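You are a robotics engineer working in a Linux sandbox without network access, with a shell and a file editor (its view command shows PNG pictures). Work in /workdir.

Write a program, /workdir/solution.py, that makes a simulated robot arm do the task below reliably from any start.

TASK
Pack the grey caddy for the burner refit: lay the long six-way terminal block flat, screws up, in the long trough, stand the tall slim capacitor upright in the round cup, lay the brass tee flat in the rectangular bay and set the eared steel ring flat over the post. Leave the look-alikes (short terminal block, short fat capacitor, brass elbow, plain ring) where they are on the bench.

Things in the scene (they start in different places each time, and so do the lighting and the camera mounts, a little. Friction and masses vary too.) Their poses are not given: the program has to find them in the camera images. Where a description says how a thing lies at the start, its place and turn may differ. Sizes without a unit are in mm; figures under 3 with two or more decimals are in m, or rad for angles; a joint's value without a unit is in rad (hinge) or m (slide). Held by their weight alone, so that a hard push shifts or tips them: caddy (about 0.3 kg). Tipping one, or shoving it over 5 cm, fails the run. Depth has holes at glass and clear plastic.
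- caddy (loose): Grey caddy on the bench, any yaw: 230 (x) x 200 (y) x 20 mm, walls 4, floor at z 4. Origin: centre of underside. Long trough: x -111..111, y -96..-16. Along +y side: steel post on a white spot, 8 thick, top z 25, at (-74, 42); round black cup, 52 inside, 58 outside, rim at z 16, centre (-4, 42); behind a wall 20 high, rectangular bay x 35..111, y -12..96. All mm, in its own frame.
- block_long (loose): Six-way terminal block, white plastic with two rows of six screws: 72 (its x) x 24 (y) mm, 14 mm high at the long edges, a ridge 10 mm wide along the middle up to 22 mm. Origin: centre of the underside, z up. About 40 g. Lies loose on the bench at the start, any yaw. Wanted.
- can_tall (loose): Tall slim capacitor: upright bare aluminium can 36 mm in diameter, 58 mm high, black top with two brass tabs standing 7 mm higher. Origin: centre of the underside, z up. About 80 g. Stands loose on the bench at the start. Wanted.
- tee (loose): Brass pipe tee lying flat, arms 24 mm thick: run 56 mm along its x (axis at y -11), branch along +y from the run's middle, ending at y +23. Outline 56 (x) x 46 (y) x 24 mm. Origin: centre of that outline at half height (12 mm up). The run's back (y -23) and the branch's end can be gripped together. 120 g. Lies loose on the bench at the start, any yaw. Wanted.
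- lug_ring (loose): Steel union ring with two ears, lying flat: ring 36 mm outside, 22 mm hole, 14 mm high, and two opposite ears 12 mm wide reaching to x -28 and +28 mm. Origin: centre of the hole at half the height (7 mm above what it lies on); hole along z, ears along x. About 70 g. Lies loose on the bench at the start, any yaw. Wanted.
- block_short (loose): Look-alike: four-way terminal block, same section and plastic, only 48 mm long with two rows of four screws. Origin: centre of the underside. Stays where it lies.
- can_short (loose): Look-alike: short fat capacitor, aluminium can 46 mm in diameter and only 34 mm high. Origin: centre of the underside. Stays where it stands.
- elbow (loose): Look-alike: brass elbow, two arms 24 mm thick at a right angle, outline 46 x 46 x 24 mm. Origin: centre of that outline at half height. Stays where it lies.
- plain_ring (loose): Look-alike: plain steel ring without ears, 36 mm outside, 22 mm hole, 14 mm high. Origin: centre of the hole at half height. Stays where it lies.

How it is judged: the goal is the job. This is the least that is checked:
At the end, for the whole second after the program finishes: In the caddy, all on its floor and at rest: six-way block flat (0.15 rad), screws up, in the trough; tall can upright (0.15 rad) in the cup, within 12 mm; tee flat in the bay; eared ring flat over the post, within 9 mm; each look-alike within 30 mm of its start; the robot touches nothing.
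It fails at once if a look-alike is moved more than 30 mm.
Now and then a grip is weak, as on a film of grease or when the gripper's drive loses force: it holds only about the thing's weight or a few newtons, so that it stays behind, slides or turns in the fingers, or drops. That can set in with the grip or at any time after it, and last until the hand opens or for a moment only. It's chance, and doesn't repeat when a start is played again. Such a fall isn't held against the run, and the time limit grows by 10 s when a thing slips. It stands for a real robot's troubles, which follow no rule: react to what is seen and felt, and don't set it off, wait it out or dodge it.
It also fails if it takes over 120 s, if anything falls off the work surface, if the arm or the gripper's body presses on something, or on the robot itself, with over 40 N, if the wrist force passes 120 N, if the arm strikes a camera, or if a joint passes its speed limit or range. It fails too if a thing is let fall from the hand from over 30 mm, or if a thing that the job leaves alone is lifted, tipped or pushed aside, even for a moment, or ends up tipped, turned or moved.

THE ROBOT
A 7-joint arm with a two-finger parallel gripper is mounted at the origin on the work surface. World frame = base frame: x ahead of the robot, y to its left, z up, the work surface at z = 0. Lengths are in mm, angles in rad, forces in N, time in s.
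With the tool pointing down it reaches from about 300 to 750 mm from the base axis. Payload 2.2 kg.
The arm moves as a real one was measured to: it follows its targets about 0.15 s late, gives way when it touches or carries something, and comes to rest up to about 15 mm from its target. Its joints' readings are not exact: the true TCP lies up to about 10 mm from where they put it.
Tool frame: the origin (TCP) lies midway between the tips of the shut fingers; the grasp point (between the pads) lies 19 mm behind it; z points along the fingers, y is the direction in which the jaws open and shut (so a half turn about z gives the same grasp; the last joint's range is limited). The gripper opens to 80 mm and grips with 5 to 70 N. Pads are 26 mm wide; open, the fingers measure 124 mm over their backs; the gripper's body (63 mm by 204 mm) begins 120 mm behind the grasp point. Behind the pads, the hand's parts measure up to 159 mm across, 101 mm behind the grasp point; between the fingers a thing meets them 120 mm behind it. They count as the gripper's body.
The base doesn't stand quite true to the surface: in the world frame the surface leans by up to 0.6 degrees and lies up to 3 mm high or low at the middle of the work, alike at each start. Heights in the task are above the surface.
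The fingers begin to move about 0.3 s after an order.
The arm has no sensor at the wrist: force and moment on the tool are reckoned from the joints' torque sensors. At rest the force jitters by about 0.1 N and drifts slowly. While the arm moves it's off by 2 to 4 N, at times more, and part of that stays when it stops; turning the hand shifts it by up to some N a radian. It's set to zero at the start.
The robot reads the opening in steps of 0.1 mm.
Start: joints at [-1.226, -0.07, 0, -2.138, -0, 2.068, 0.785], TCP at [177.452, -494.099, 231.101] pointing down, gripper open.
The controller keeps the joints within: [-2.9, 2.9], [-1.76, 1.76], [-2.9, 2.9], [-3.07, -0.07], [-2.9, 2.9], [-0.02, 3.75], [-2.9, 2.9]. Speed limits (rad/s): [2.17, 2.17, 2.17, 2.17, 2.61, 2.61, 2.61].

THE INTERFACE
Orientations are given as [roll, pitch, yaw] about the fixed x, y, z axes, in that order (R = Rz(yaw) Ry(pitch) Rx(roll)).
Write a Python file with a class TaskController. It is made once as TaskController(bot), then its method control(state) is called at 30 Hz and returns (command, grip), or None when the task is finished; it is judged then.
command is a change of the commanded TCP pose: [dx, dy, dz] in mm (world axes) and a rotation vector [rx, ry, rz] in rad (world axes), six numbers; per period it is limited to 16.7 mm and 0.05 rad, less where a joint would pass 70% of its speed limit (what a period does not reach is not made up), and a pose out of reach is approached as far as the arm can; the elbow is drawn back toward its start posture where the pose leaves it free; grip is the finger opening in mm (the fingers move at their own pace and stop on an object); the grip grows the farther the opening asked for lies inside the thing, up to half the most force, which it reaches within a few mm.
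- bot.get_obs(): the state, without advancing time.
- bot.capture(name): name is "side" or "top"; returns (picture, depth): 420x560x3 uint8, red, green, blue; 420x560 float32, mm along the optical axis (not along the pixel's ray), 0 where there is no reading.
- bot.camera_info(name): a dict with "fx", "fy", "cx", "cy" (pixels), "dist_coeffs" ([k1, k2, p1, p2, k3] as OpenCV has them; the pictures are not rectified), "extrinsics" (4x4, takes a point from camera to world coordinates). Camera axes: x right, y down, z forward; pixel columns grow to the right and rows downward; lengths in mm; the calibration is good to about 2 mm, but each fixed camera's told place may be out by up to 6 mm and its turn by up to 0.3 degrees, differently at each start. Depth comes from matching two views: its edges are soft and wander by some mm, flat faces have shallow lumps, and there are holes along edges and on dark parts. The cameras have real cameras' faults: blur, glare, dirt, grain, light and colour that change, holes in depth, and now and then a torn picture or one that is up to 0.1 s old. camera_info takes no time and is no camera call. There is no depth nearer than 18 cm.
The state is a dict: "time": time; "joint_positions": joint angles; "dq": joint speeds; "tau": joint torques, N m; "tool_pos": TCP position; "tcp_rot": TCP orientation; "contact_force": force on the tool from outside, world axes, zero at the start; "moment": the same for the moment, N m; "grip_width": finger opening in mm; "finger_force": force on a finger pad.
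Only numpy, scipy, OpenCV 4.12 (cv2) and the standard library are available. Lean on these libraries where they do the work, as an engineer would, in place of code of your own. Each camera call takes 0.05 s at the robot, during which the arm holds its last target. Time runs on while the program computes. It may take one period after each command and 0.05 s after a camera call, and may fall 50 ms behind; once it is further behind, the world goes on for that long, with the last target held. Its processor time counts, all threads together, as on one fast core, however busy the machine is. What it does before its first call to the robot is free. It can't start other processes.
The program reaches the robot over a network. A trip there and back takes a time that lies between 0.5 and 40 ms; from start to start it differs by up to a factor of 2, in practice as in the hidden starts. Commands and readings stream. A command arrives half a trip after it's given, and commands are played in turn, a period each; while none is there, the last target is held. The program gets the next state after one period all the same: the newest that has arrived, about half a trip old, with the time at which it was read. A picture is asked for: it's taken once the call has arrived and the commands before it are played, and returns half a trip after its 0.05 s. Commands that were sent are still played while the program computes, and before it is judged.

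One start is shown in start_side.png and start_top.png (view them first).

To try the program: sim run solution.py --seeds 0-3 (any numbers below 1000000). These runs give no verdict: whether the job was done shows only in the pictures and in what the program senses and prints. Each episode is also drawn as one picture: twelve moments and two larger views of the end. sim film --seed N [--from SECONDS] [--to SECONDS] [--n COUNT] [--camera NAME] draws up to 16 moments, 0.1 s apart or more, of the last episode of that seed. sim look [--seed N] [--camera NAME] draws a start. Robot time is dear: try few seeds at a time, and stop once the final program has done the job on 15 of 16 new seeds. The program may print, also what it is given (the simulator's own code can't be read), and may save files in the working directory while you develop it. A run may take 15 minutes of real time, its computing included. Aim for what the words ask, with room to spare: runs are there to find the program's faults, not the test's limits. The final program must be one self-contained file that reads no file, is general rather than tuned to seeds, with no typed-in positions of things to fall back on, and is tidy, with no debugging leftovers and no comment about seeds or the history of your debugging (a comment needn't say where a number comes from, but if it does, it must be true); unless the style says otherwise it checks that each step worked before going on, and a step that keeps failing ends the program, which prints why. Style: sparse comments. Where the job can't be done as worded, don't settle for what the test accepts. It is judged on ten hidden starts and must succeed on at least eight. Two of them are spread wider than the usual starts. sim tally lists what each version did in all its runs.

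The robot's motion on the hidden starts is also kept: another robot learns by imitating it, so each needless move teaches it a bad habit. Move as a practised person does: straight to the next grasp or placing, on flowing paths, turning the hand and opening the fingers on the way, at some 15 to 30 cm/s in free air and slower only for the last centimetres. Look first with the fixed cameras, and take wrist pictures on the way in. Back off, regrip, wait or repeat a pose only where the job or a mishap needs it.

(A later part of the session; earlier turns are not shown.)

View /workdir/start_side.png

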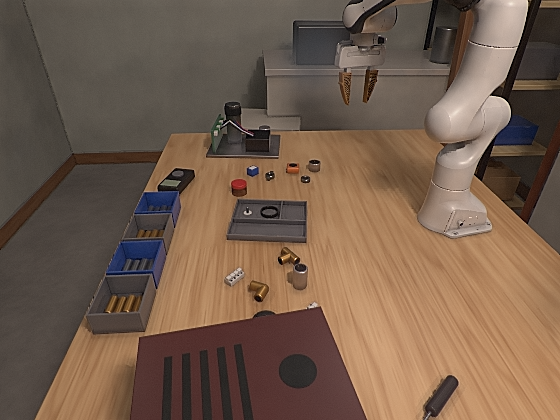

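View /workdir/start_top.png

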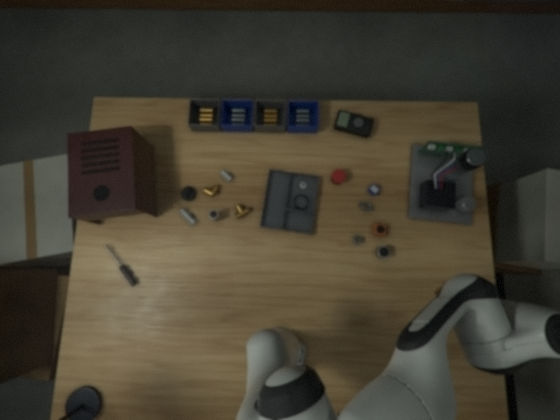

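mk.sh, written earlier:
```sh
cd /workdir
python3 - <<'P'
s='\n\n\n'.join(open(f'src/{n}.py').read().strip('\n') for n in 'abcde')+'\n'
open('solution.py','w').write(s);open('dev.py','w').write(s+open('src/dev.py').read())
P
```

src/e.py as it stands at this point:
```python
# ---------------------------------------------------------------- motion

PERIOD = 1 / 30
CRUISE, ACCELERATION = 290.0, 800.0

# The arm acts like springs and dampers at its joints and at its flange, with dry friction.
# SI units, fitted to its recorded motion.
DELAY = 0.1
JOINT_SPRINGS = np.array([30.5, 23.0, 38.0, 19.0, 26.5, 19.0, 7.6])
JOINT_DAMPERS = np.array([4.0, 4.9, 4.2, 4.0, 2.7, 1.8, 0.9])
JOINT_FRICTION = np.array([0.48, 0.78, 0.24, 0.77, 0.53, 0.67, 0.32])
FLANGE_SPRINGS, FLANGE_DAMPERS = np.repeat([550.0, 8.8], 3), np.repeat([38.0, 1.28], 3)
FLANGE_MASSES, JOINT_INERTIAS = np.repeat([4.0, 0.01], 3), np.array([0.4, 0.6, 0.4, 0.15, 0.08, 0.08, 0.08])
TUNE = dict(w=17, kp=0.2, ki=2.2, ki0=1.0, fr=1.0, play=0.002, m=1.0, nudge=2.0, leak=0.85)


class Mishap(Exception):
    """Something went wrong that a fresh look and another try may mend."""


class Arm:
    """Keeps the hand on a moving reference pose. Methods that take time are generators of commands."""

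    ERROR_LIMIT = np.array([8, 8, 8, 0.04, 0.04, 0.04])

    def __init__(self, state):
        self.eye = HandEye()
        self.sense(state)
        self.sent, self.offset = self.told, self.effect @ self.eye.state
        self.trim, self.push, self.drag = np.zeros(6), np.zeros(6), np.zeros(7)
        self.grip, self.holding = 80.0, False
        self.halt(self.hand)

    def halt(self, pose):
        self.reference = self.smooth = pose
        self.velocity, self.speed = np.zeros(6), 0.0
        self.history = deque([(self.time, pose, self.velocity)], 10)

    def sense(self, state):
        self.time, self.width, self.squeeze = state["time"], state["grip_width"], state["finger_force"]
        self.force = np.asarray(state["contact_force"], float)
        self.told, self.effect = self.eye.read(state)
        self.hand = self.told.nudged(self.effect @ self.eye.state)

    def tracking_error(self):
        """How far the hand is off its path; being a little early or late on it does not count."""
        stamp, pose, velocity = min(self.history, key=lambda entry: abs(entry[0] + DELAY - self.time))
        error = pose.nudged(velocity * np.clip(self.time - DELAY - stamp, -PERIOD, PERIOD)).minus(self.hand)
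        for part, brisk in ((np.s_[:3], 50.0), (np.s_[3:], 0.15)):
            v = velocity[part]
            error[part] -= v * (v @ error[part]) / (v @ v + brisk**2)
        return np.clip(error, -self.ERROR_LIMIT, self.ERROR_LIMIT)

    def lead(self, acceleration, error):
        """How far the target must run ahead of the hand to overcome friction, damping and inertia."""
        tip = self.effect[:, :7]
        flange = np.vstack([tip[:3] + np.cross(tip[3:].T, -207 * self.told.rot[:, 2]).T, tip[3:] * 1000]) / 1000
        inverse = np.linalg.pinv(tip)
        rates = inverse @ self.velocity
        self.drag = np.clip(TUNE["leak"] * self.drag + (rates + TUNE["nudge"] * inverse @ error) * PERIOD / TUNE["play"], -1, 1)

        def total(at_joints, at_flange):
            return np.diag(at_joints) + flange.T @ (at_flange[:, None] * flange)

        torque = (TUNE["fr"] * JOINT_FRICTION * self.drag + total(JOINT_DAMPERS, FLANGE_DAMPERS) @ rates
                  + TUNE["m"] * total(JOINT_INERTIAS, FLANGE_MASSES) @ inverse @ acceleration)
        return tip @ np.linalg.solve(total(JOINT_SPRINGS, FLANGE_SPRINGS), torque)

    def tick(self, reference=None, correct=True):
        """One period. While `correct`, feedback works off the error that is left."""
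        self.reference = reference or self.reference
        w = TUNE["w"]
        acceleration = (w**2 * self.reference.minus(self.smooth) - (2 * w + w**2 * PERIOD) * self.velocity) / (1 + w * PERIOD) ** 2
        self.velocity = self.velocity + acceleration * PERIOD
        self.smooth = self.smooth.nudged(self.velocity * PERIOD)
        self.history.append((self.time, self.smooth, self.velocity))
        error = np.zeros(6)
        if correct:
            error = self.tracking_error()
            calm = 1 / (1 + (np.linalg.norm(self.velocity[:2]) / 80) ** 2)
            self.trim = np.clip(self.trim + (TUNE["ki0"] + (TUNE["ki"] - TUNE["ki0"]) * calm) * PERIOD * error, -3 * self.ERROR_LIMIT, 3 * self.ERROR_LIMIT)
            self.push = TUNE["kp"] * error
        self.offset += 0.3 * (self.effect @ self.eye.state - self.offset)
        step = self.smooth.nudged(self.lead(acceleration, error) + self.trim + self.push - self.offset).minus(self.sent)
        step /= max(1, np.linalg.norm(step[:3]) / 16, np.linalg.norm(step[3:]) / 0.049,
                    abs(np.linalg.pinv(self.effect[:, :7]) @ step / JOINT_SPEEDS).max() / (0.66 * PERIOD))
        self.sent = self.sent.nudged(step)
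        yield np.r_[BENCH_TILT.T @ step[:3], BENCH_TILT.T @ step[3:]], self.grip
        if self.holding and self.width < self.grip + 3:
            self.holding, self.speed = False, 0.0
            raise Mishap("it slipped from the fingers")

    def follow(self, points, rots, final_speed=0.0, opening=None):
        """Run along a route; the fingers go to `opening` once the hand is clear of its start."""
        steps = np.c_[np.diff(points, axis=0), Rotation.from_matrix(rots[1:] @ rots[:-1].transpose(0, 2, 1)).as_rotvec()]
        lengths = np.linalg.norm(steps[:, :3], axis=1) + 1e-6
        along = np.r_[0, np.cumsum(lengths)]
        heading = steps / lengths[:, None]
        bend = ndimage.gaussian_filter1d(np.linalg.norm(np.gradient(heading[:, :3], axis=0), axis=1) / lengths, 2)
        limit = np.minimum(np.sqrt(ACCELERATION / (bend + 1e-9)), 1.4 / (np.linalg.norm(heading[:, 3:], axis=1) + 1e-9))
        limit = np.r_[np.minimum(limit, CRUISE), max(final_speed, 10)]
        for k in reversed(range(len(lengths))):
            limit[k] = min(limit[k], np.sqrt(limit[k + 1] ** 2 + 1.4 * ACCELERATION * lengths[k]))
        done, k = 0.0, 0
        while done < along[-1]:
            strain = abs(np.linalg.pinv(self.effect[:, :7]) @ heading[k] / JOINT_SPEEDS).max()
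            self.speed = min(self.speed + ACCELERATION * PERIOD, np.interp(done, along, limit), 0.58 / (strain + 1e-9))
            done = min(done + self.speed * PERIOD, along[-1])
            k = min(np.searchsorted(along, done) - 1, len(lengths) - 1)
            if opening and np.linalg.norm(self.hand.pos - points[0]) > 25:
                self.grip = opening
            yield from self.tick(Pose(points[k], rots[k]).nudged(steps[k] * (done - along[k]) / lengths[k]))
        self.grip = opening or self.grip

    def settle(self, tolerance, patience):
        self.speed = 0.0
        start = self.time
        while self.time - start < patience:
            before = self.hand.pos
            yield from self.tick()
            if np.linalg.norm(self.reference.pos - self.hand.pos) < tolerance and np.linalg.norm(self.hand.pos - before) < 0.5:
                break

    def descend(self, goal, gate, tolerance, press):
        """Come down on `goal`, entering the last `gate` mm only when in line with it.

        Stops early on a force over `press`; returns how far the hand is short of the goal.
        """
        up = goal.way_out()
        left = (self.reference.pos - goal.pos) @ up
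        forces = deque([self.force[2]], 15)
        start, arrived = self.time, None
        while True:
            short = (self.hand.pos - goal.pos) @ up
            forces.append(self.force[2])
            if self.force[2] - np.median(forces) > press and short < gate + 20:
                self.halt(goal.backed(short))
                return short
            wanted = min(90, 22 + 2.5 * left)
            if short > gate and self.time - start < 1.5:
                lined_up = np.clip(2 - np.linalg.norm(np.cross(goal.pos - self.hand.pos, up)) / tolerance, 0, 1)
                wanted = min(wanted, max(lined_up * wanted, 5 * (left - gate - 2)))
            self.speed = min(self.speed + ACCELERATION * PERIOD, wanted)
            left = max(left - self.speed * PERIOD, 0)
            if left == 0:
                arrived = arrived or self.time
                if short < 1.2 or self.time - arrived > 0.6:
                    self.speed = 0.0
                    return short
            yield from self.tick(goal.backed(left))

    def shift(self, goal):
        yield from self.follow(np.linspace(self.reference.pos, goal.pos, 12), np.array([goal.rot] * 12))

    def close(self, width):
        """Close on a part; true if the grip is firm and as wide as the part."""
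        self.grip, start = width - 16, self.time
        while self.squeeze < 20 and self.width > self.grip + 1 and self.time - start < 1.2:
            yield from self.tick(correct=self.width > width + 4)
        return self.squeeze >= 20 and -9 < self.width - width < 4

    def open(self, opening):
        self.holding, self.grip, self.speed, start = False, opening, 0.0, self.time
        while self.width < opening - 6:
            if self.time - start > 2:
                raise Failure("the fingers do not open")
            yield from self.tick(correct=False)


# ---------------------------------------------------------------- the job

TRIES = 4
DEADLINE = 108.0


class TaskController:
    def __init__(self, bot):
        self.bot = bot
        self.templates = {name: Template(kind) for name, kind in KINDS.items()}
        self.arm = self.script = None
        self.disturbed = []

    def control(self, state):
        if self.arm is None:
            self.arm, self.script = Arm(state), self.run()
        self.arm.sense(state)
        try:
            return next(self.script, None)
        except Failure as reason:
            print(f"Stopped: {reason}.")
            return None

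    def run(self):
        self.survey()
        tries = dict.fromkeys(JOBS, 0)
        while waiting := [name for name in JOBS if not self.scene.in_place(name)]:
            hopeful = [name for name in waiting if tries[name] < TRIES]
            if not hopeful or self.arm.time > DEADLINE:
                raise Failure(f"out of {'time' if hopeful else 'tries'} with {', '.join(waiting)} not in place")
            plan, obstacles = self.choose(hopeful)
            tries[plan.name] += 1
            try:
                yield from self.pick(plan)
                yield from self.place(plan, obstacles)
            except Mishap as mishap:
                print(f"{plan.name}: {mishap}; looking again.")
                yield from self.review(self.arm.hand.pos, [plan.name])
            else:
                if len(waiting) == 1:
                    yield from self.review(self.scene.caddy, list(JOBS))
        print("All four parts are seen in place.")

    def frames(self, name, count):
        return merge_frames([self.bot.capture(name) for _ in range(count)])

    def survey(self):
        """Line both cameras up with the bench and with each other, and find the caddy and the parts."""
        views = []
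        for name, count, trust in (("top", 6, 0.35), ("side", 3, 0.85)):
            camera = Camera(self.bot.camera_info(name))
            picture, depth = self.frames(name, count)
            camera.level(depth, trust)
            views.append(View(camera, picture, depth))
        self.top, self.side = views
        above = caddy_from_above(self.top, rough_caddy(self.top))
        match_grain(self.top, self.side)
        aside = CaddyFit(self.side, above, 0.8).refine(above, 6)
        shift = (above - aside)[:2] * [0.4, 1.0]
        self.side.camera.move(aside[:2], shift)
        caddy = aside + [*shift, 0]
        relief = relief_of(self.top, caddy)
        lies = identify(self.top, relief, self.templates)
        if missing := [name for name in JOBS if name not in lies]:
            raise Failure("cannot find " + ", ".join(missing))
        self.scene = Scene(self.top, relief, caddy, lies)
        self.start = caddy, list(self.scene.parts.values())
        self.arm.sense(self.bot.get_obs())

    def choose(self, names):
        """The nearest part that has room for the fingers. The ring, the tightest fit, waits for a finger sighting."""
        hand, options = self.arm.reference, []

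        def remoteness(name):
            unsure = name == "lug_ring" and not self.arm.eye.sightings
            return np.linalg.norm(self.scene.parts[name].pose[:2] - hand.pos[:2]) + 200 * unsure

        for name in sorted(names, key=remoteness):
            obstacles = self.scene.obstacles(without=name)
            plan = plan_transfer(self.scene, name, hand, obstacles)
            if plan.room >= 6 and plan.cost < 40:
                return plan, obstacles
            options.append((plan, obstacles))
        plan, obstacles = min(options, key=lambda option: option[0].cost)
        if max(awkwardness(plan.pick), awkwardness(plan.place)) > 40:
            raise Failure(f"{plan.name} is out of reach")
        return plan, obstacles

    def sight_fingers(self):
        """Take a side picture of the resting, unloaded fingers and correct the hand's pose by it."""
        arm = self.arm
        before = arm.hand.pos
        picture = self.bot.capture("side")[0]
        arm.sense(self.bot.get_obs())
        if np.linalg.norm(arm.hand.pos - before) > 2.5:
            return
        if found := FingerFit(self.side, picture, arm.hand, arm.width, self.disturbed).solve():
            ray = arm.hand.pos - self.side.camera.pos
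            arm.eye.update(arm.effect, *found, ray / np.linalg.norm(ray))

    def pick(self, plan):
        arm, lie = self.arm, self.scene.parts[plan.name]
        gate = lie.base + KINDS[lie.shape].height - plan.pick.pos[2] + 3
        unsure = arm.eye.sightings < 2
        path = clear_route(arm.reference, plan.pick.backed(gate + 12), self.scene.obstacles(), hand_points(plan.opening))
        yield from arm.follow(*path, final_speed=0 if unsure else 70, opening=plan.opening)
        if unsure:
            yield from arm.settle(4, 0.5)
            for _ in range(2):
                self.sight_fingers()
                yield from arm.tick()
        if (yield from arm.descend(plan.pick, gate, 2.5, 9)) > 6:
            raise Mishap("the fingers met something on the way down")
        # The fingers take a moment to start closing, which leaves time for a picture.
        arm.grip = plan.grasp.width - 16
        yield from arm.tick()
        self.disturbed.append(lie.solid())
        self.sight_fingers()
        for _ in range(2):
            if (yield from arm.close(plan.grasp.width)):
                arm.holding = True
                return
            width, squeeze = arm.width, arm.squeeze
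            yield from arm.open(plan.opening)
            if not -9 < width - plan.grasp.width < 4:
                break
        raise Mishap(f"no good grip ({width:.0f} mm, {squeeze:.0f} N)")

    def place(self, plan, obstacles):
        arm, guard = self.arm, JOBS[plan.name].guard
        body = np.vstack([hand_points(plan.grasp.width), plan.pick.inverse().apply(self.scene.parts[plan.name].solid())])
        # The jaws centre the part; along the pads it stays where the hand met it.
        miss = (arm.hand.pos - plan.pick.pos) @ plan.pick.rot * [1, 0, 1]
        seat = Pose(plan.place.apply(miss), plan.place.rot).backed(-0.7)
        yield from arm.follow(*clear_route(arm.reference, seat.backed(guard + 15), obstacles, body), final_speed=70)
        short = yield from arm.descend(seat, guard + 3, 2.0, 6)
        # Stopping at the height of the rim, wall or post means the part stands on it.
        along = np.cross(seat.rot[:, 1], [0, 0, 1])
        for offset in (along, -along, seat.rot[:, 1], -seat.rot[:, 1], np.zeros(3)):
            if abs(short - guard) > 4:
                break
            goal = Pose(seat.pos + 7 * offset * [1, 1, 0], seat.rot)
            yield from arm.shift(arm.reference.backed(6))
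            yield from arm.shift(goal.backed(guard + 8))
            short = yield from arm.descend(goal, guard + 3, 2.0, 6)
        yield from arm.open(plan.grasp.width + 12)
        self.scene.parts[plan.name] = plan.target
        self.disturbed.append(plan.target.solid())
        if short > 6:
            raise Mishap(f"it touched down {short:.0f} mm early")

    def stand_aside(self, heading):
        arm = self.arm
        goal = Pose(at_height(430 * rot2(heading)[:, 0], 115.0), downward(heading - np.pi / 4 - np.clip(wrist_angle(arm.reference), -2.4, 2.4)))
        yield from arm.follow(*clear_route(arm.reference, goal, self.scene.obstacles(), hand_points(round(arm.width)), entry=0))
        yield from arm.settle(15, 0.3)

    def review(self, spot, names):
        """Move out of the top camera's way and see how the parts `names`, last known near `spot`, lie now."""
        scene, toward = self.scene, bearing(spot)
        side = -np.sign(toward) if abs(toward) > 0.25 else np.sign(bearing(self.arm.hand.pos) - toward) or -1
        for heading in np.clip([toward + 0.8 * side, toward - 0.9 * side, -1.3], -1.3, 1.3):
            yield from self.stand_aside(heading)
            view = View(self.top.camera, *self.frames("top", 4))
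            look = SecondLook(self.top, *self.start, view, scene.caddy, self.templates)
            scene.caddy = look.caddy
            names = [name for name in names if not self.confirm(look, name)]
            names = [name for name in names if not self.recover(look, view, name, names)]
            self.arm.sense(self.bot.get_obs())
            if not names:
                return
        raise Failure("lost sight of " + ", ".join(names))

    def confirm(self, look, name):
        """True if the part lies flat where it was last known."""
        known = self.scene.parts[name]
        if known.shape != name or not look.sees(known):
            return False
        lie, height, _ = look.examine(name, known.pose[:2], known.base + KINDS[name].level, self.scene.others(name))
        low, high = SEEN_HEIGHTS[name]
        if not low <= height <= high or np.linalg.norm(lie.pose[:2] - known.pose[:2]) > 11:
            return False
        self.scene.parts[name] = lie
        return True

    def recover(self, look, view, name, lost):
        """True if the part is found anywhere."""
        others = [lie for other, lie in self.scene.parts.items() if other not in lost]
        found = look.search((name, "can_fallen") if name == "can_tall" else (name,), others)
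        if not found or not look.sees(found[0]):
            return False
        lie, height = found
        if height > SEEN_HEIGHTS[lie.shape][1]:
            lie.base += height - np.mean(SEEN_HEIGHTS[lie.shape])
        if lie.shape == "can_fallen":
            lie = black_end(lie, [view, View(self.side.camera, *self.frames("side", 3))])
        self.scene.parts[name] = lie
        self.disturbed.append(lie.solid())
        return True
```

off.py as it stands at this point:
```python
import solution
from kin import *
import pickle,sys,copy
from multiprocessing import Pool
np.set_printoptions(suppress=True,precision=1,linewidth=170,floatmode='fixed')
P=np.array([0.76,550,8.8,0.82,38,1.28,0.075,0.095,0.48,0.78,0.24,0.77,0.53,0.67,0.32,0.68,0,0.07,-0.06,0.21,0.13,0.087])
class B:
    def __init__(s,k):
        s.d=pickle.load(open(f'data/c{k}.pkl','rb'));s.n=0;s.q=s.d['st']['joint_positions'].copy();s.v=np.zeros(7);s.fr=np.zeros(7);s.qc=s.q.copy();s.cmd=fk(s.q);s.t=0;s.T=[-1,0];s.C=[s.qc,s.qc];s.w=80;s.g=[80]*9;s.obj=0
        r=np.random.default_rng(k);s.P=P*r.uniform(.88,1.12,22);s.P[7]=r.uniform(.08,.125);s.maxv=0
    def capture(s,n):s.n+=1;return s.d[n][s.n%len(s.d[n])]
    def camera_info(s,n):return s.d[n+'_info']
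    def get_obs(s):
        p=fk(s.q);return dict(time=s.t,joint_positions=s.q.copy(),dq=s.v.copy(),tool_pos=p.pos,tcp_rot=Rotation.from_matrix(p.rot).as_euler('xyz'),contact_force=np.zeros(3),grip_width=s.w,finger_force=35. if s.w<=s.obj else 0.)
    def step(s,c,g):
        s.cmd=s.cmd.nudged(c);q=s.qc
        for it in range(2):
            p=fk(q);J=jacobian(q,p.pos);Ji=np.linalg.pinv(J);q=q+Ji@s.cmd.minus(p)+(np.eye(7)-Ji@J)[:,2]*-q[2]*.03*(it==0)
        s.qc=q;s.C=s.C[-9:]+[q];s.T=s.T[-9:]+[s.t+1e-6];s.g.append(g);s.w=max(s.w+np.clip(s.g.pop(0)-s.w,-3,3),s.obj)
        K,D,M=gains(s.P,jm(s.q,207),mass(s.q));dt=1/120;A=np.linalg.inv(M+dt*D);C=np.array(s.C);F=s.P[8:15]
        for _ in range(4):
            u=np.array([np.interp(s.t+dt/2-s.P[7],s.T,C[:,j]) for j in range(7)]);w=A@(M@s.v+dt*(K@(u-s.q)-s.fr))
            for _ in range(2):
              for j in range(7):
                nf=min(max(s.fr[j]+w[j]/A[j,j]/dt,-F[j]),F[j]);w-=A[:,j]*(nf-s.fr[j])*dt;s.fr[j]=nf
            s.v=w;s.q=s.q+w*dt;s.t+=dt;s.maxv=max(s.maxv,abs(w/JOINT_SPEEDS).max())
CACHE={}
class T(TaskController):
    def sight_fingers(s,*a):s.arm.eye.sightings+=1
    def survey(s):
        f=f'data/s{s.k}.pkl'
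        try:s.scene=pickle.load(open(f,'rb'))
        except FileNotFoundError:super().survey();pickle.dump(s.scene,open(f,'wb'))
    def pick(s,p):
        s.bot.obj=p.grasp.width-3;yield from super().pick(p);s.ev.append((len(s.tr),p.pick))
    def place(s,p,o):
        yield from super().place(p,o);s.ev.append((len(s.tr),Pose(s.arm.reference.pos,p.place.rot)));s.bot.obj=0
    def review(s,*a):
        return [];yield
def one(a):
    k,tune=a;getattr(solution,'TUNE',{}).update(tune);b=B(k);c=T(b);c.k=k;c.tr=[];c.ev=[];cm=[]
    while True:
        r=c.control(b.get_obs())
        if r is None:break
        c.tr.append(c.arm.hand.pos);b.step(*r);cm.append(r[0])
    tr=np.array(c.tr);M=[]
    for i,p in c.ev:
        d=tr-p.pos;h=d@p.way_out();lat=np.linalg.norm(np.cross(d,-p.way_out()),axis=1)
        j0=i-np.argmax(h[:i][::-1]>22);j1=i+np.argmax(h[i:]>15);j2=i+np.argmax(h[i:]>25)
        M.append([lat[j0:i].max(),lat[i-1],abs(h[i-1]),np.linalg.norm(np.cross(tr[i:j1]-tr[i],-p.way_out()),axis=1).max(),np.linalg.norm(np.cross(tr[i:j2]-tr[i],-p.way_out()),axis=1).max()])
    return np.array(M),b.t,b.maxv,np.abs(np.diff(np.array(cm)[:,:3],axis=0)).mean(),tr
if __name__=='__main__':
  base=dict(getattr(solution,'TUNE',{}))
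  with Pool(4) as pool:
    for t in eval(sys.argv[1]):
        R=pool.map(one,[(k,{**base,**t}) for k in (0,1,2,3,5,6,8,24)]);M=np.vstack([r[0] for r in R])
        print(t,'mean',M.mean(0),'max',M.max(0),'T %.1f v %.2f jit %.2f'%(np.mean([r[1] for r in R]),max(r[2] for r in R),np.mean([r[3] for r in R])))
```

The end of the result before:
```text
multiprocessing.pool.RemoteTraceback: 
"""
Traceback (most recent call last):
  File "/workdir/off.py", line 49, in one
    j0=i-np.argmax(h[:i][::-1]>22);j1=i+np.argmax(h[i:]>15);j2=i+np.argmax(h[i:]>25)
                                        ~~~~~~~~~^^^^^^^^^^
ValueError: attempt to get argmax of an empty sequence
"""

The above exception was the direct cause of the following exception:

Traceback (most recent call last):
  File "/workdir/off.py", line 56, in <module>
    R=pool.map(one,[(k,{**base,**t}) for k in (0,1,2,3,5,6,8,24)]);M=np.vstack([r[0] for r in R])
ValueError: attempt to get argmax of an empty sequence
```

```bash
cd /workdir; export OMP_NUM_THREADS=1 OPENBLAS_NUM_THREADS=1; python3 - <<'E'
s=open('src/e.py').read()
s=s.replace("yield from self.review(self.arm.hand.pos, [plan.name])","yield from self.review(self.arm.hand.pos, [plan.name] if len(waiting) > 1 else list(JOBS))")
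s=s.replace('''            unsure = name == "lug_ring" and not self.arm.eye.sightings
            return np.linalg.norm(self.scene.parts[name].pose[:2] - hand.pos[:2]) + 200 * unsure
''','''            lie, unsure = self.scene.parts[name], name == "lug_ring" and not self.arm.eye.sightings
            return np.linalg.norm(lie.pose[:2] - hand.pos[:2]) + 200 * unsure - 1000 * (lie.base > 0)
''').replace('"""The nearest part that has room for the fingers. The ring, the tightest fit, waits for a finger sighting."""','''"""The nearest part that has room for the fingers.

        A stray in the caddy goes first; the ring, the tightest fit, rather waits until the fingers have been seen.
        """''')
open('src/e.py','w').write(s)
E
sed -i 's/for i,p in c.ev:/for i,p in c.ev[:-1]:/' off.py; sh mk.sh; python3 off.py "[{},dict(leak=1,nudge=4),dict(leak=.7,nudge=4),dict(nudge=1),dict(leak=.85,nudge=4,play=.004),dict(ki=3.2)]" | grep -v All
```

```text
{} mean [1.6 0.7 0.5 1.5 2.4] max [4.3 2.0 2.1 4.8 5.0] T 25.3 v 0.59 jit 0.31
{'leak': 1, 'nudge': 4} mean [1.7 0.9 0.5 1.9 2.8] max [3.6 2.5 2.5 5.0 6.1] T 25.3 v 0.59 jit 0.33
{'leak': 0.7, 'nudge': 4} mean [1.5 0.6 0.5 1.6 2.4] max [3.8 2.2 1.6 4.6 5.2] T 25.3 v 0.60 jit 0.31
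{'nudge': 1} mean [1.7 0.6 0.5 1.4 2.2] max [4.3 2.0 1.6 3.2 5.2] T 25.3 v 0.59 jit 0.30
{'leak': 0.85, 'nudge': 4, 'play': 0.004} mean [1.5 0.6 0.5 1.7 2.5] max [3.7 1.9 2.2 4.0 5.0] T 25.3 v 0.59 jit 0.28
{'ki': 3.2} mean [1.8 0.7 0.5 1.7 2.5] max [4.4 2.1 2.0 5.3 5.5] T 25.4 v 0.59 jit 0.31
```

```bash
cd /workdir; export OMP_NUM_THREADS=1 OPENBLAS_NUM_THREADS=1; python3 - <<'E'
s=open('src/e.py').read()
a=s.index("TUNE =");b=s.index("\n",a)
s=s[:a]+"SMOOTHING = 17.0    # rad/s, of the filter on the reference"+s[b:]
s=s.replace('''        self.drag = np.clip(TUNE["leak"] * self.drag + (rates + TUNE["nudge"] * inverse @ error) * PERIOD / TUNE["play"], -1, 1)''','''        self.drag = np.clip(0.8 * self.drag + 12 * (rates + 2 * inverse @ error), -1, 1)''')
s=s.replace('TUNE["fr"] * ','').replace('TUNE["m"] * ','').replace('w = TUNE["w"]','w = SMOOTHING').replace('TUNE["kp"]','0.2').replace('(TUNE["ki0"] + (TUNE["ki"] - TUNE["ki0"]) * calm)','(1 + 1.2 * calm)')
open('src/e.py','w').write(s)
E
sh mk.sh; cat > src/drop.py <<'E'
_Dev=TaskController
class TaskController(_Dev):
    victim=None;t0=None;cur=None
    def place(s,p,o):
        s.cur=p;yield from super().place(p,o);s.cur=None
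    def control(s,st):
        r=super().control(st)
        if r is None:return r
        h=int(s.scene.caddy[2]*1000)
        victim=VICTIMS[h%len(VICTIMS)]
        if s.t0 is None and s.cur and s.cur.name==victim and s.arm.holding:
            total=np.linalg.norm((s.cur.pick.pos-s.cur.place.pos)[:2])
            if np.linalg.norm((s.arm.reference.pos-s.cur.pick.pos)[:2])>total*(.02+.8*(h//7%10)/10)-30:s.t0=st['time'];print('   DROP',victim,s.arm.hand.pos)
        if s.t0 and st['time']<s.t0+.15:return r[0],r[1]+22
        return r
E
(cat dev.py; echo "VICTIMS=['can_tall','tee','can_tall','lug_ring','block_long']"; cat src/drop.py) > drop.py; sim run drop.py --seeds 10-13
```

```text
seed 10: ran (38.82 s, 1.32 s of it while the program computed)
  peaks (forces smoothed over 0.04 s; joint_speed as a share of its limit): {'wrist_N': 3.07, 'joint_speed': 0.56}
  printed:
    1.1 can_tall at [ 540.2 -373.3   20. ] w36 open56 room 42 cost 0 lean 0 q7 0.7>0.6
       5.0 gripped 33.4 35N off [-0.1  0.2 -0.1  0.2  0.  -0.2]
       DROP can_tall [ 540.9 -372.5   26.9]
    can_tall: it slipped from the fingers; looking again.
       confirm can_tall False [0. 0.] ;   8.3 recover can_tall True can_fallen [ 522.5 -280.1    1.7] 0.0 in caddy frame [160.9  18.9]
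    8.9 tee at [339.9 269.6   3. ] w46 open66 room 58 cost 2 lean 0 q7 -1.1>-0.5
       12.0 gripped 43.3 35N off [ 0.1 -0.   0.3 -0.1 -0.   0.2]
       15.8 placed off [ 0.8 -0.5  0.3 -0.2 -0.1  0.6] [ 593.7 -223.3    6.9]
    15.8 lug_ring at [ 432.5 -458.7    2.5] w36 open56 room 27 cost 0 lean 0 q7 -0.2>-0.3
       18.8 gripped 32.0 35N off [-0.1  0.7 -1.1  0.3 -0.   0.1]
       22.2 placed off [ 0.7 -1.2  0.6 -0.6 -0.  -0.2] [ 680.5 -105.3    5.2]
    22.2 block_long at [557.2 160.9   3. ] w24 open44 room 36 cost 1 lean 0 q7 0.3>-0.3
       25.3 gripped 21.5 35N off [-0.1  0.2  0.4 -0.  -0.   0.2]
       28.1 placed off [ 0.4 -0.6  0.8 -0.3 -0.1  0.1] [ 557.4 -106.5    7.6]
    28.1 can_tall at [ 521.7 -275.5   10. ] w36 open46 room 1 cost 54 lean 29 q7 -1.1>-1.0
       30.9 gripped 33.3 35N off [ 0.6 -0.3  0.8  0.1 -0.   0.1]
       34.4 placed off [ 0.8 -0.2  2.6  0.1 -0.5  0.2] [ 643.5 -155.    39.2]
       confirm block_long True [-0.1 -1.5] ;   confirm can_tall True [ 2.3 -6. ] ;   confirm tee True [1. 1.] ;   confirm lug_ring True [-0.2 -4.3] 
    All four parts are seen in place.
    log 10 eye [-0.1  0.1 -0.1 -0.1  0.  -0.1  0.  -1.9 -0.6  0.  -0.5 -0.2] 5
seed 11: ran (119.02 s, 4.7 s of it while the program computed)
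  peaks (forces smoothed over 0.04 s; joint_speed as a share of its limit): {'wrist_N': 13.73, 'joint_speed': 0.73}
  printed:
    1.1 block_long at [ 452.1 -234.2    3. ] w24 open44 room 17 cost 2 lean 0 q7 -0.2>0.6
       4.9 gripped 21.5 35N off [-0.  -0.7  0.8 -0.2  0.2  0.1]
       7.5 placed off [ 0.9 -0.4 -0.1 -0.3 -0.1  0. ] [494.3  -7.    7.7]
    7.5 lug_ring at [450.7 141.    2.5] w36 open56 room 61 cost 0 lean 0 q7 0.7>0.4
       10.0 gripped 32.1 23N off [ 0.1 -0.8 -0.3 -0.2 -0.  -0.1]
       DROP lug_ring [466.4 115.2  58.9]
    lug_ring: it slipped from the fingers; looking again.
       confirm lug_ring False [0. 0.] 
       13.6 recover lug_ring True lug_ring [540.7  23.4  -0.1] 4.0 in caddy frame [-51.6 -76.8]
    14.1 tee at [470.1 317.8   3. ] w56 open76 room 12 cost 6 lean 0 q7 -0.9>0.3
       18.4 gripped 53.9 35N off [ 0.3 -0.6  0.1 -0.2 -0.2 -0.1]
       21.9 placed off [ 0.6 -0.1  0.6  0.1 -0.2 -0.1] [ 430.4 -118.5    7. ]
    21.9 can_tall at [446.4 412.7  20. ] w36 open56 room 58 cost 0 lean 0 q7 0.2>0.1
       26.3 gripped 33.4 35N off [ 0.2 -0.7  0.2 -0.1 -0.1 -0.1]
    can_tall: it slipped from the fingers; looking again.
       confirm can_tall True [ 1.7 -0.4] caddy moved;29.3 can_tall at [448.1 412.2  20. ] w36 open56 room 57 cost 0 lean 0 q7 0.2>0.2
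       33.0 gripped 32.6 35N off [ 0.1 -0.6  0.3 -0.1 -0.2 -0.2]
       36.6 placed off [ 1.   0.9  0.3  0.5 -0.3  0.1] [522.7 -98.5  23.9]
    36.6 lug_ring at [540.7  23.4   6.5] w36 open56 room -1 cost 57 lean 0 q7 0.9>0.5
       39.3 gripped 36.3 35N off [ 0.1  1.1  0.3 -0.  -0.1  0.2]
       41.7 placed off [ 0.2 -1.1  1.1 -0.3  0.  -0.2] [591.9 -91.1   7.2]
       confirm block_long False [0. 0.] caddy moved;   confirm can_tall False [0. 0.] caddy moved;   confirm tee False [0. 0.] caddy moved;   confirm lug_ring True [-0.9 -2.9] caddy moved
       44.2 recover block_long True block_long [ 674.2 -271.1    2.4] 0.0 in caddy frame [-121.9  243.7]
       44.2 recover can_tall True can_fallen [ 564.4 -237.9    5.4] 0.0 in caddy frame [-19.9 191.5]
       44.2 recover tee True tee [ 684.3 -286.5    3.2] 0.0 in caddy frame [-129.2  260.7]
    44.8 tee at [ 684.3 -286.5    3. ] w46 open66 room -1 cost 56 lean 0 q7 0.4>0.4
    tee: no good grip (55 mm, 33 N); looking again.
       confirm tee False [0. 0.] caddy moved;   51.8 recover tee True tee [ 461.7 -254.3    4.8] 8.083683013916016 in caddy frame [ 86.7 185.5]
    52.3 lug_ring at [590.9 -93.    6.5] w36 open50 room 6 cost 14 lean 0 q7 0.5>0.4
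       55.1 gripped 36.0 20N off [ 0.1  0.3 -0.2 -0.2 -0.1  0.1]
       57.2 placed off [ 1.  -0.4  1.3 -0.1 -0.3 -0.5] [589.2 -80.3   6.9]
    57.2 tee at [ 451.8 -255.4   11.1] w56 open76 room 31 cost 3 lean 0 q7 0.2>0.3
       60.4 gripped 54.9 35N off [ 0.  -0.7  1.8  0.1 -0.2 -0.1]
       62.8 placed off [ 2.  -0.3  0.5  0.  -0.3  0. ] [ 436.7 -113.6   13.8]
    62.8 block_long at [ 674.2 -271.1    3. ] w24 open44 room 26 cost 1 lean 0 q7 1.1>0.6
    block_long: no good grip (9 mm, 10 N); looking again.
       confirm block_long False [0. 0.] caddy moved;   70.1 recover block_long True block_long [577.2  80.6   0.2] 0.0 in caddy frame [ -85.1 -114.4]
    70.6 block_long at [577.2  80.6   3. ] w24 open44 room -1 cost 56 lean 0 q7 0.8>0.7
    block_long: no good grip (34 mm, 35 N); looking again.
       confirm block_long False [0. 0.] caddy moved;   76.2 recover block_long True block_long [555.4  81.9   0.1] 0.0 in caddy frame [ -63.5 -109.8]
    76.7 lug_ring at [588.1 -79.8   6.5] w36 open50 room 8 cost 11 lean 0 q7 0.4>0.6
    lug_ring: no good grip (21 mm, 3 N); looking again.
       confirm lug_ring False [0. 0.] caddy moved
       83.2 recover lug_ring True lug_ring [401.3 -57.    1.6] 13.00186538696289 in caddy frame [97.8 22.5]
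    83.6 block_long at [575.3  83.2   3. ] w24 open44 room 8 cost 10 lean 0 q7 0.9>0.8
    block_long: no good grip (9 mm, 2 N); looking again.
       confirm block_long False [0. 0.] caddy moved;   90.8 recover block_long True block_long [ 666.4 -299.2    2.2] 0.0 in caddy frame [-152.  291.]
    91.3 tee at [ 430.9 -114.1   11.7] w56 open66 room 3 cost 58 lean 26 q7 0.4>0.6
    tee: no good grip (41 mm, 0 N); looking again.
       confirm tee False [0. 0.] caddy moved;   97.0 recover tee True tee [477.1  98.3   0.1] 0.0 in caddy frame [   4.1 -121.3]
    97.5 can_tall at [ 567.5 -241.4   10. ] w36 open46 room 4 cost 61 lean 29 q7 1.1>-1.2
    can_tall: no good grip (21 mm, 0 N); looking again.
       confirm can_tall False [0. 0.] caddy moved;   104.8 recover can_tall True can_fallen [493.1 -22.6   5.7] 4.0 in caddy frame [-0.9 12. ]
    105.5 can_tall at [495.6 -24.1  14. ] w36 open50 room 5 cost 23 lean 37 q7 1.1>-1.1
       108.3 gripped 33.1 36N off [ 0.4  0.1  0.8 -0.2 -0.1  0.2]
    can_tall: it touched down 6 mm early; looking again.
       confirm can_tall False [0. 0.] caddy moved;   116.8 recover can_tall True can_fallen [513.  -25.6   0.7] 4.0 in caddy frame [-20.1   6.5]
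    Stopped: out of tries with block_long, can_tall, tee, lug_ring not in place.
    log 12 eye [ 0.2 -0.   0.2 -0.1  0.1  0.  -0.  -3.1  0.7  0.   1.2  0.3] 10
seed 12: ran (31.83 s, 1.49 s of it while the program computed)
  peaks (forces smoothed over 0.04 s; joint_speed as a share of its limit): {'wrist_N': 3.87, 'joint_speed': 0.56}
  printed:
    1.2 block_long at [ 287.4 -309.2    3. ] w24 open44 room 29 cost 2 lean 0 q7 1.5>-0.1
       4.7 gripped 21.5 35N off [ 0.3 -0.1  0.9 -0.   0.1  0.1]
       DROP block_long [345.1 -73.6  63.6]
    block_long: it slipped from the fingers; looking again.
       confirm block_long False [0. 0.] ;   9.2 recover block_long True block_long [329.7  36.4   0.8] 4.0 in caddy frame [ 78.  -82.4]
    9.8 tee at [ 585.8 -319.9    3. ] w46 open66 room 17 cost 3 lean 0 q7 1.0>-0.4
       12.8 gripped 43.3 35N off [ 0.   0.8  0.6  0.1 -0.2  0.4]
       16.0 placed off [ 1.  -0.2  0.5 -0.1  0.  -0. ] [444.8 -13.6   7.4]
    16.0 lug_ring at [445.8 248.9   2.5] w36 open50 room 11 cost 8 lean 0 q7 1.1>-0.1
       19.0 gripped 31.9 35N off [ 0.8 -0.1 -0.5 -0.1 -0.1 -0.1]
       21.8 placed off [ 0.1 -0.1  0.8  0.  -0.1  0.1] [508.2 120.2   6.1]
    21.8 can_tall at [540.2 306.5  20. ] w36 open56 room 17 cost 1 lean 0 q7 -0.8>-0.7
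       25.0 gripped 33.4 35N off [-0.5  0.1  0.3 -0.1 -0.1 -0.4]
       27.8 placed off [ 0.6 -0.1  1.1 -0.  -0.2 -0. ] [478.   56.7  24.7]
       confirm block_long False [0. 0.] ;   confirm can_tall True [-0.4 -0.5] ;   confirm tee True [-0.7 -5.5] ;   confirm lug_ring True [-0. -4.] 
       30.0 recover block_long True block_long [345.1  45.    0.6] 4.0 in caddy frame [ 63.7 -72.3]
    All four parts are seen in place.
    log 9 eye [-0.1  0.  -0.2 -0.1  0.  -0.   0.  -1.4  0.8 -0.  -0.9  0. ] 6
seed 13: ran (40.6 s, 1.68 s of it while the program computed)
  peaks (forces smoothed over 0.04 s; joint_speed as a share of its limit): {'wrist_N': 3.93, 'joint_speed': 0.53}
  printed:
    1.1 can_tall at [ 370.  -218.3   20. ] w36 open56 room 33 cost 0 lean 0 q7 0.8>0.7
       5.1 gripped 33.4 35N off [ 0.4 -0.1  0.8  0.   0.  -0. ]
       8.3 placed off [ 1.   0.1  0.1 -0.1 -0.2 -0.9] [690.4  20.9  24.2]
    8.3 block_long at [ 506.8 -222.1    3. ] w24 open44 room 20 cost 2 lean 0 q7 1.3>2.3
       11.5 gripped 21.5 35N off [ 0.3  0.1  0.4  0.1 -0.   0.1]
       DROP block_long [ 509.6 -215.4   35.5]
    block_long: it slipped from the fingers; looking again.
       confirm block_long False [0. 0.] ;   15.2 recover block_long True block_long [ 535.6 -106.1    2.1] 0.0 in caddy frame [ 111.5 -120.3]
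    15.6 tee at [363.4 320.8   3. ] w46 open66 room 47 cost 3 lean 0 q7 0.5>-0.9
       20.2 gripped 43.3 35N off [-1.2 -1.3 -2.1 -0.3  0.5 -0.3]
       23.9 placed off [ 0.5  0.4  0.4  0.2 -0.1  0.6] [695.3 -57.3   4.6]
    23.9 lug_ring at [604.7 351.    2.5] w36 open56 room 33 cost 1 lean 0 q7 -1.3>-0.7
       27.7 gripped 31.9 35N off [-0.3 -0.3 -0.1 -0.2 -0.1 -0.3]
       30.6 placed off [ 0.6 -0.1 -0.2 -0.1 -0.1  1.4] [684.7  90.7   9.4]
    30.6 block_long at [524.9 -89.2   9. ] w24 open34 room 5 cost 30 lean 0 q7 -1.5>-0.8
       33.7 gripped 17.4 35N off [ 0.1 -0.1  0.1 -0.1  0.2  0.1]
       36.2 placed off [ 0.9  0.6  0.7 -0.1 -0.2  0.1] [591.1  30.2  13.1]
       confirm block_long True [-0.6  1. ] ;   confirm can_tall True [ 0.5 -0.6] ;   confirm tee True [-2.3  2.8] ;   confirm lug_ring True [-0.7 -1.8] 
    All four parts are seen in place.
    log 11 eye [-0.   0.3 -0.  -0.  -0.   0.   0.   1.8  5.8 -0.1 -1.4 -0.5] 7
seed 10 drawn, picture: /workdir/pics/film_56_10.png
seed 11 drawn, picture: /workdir/pics/film_56_11.png
seed 12 drawn, picture: /workdir/pics/film_56_12.png
seed 13 drawn, picture: /workdir/pics/film_56_13.png
4 run
```

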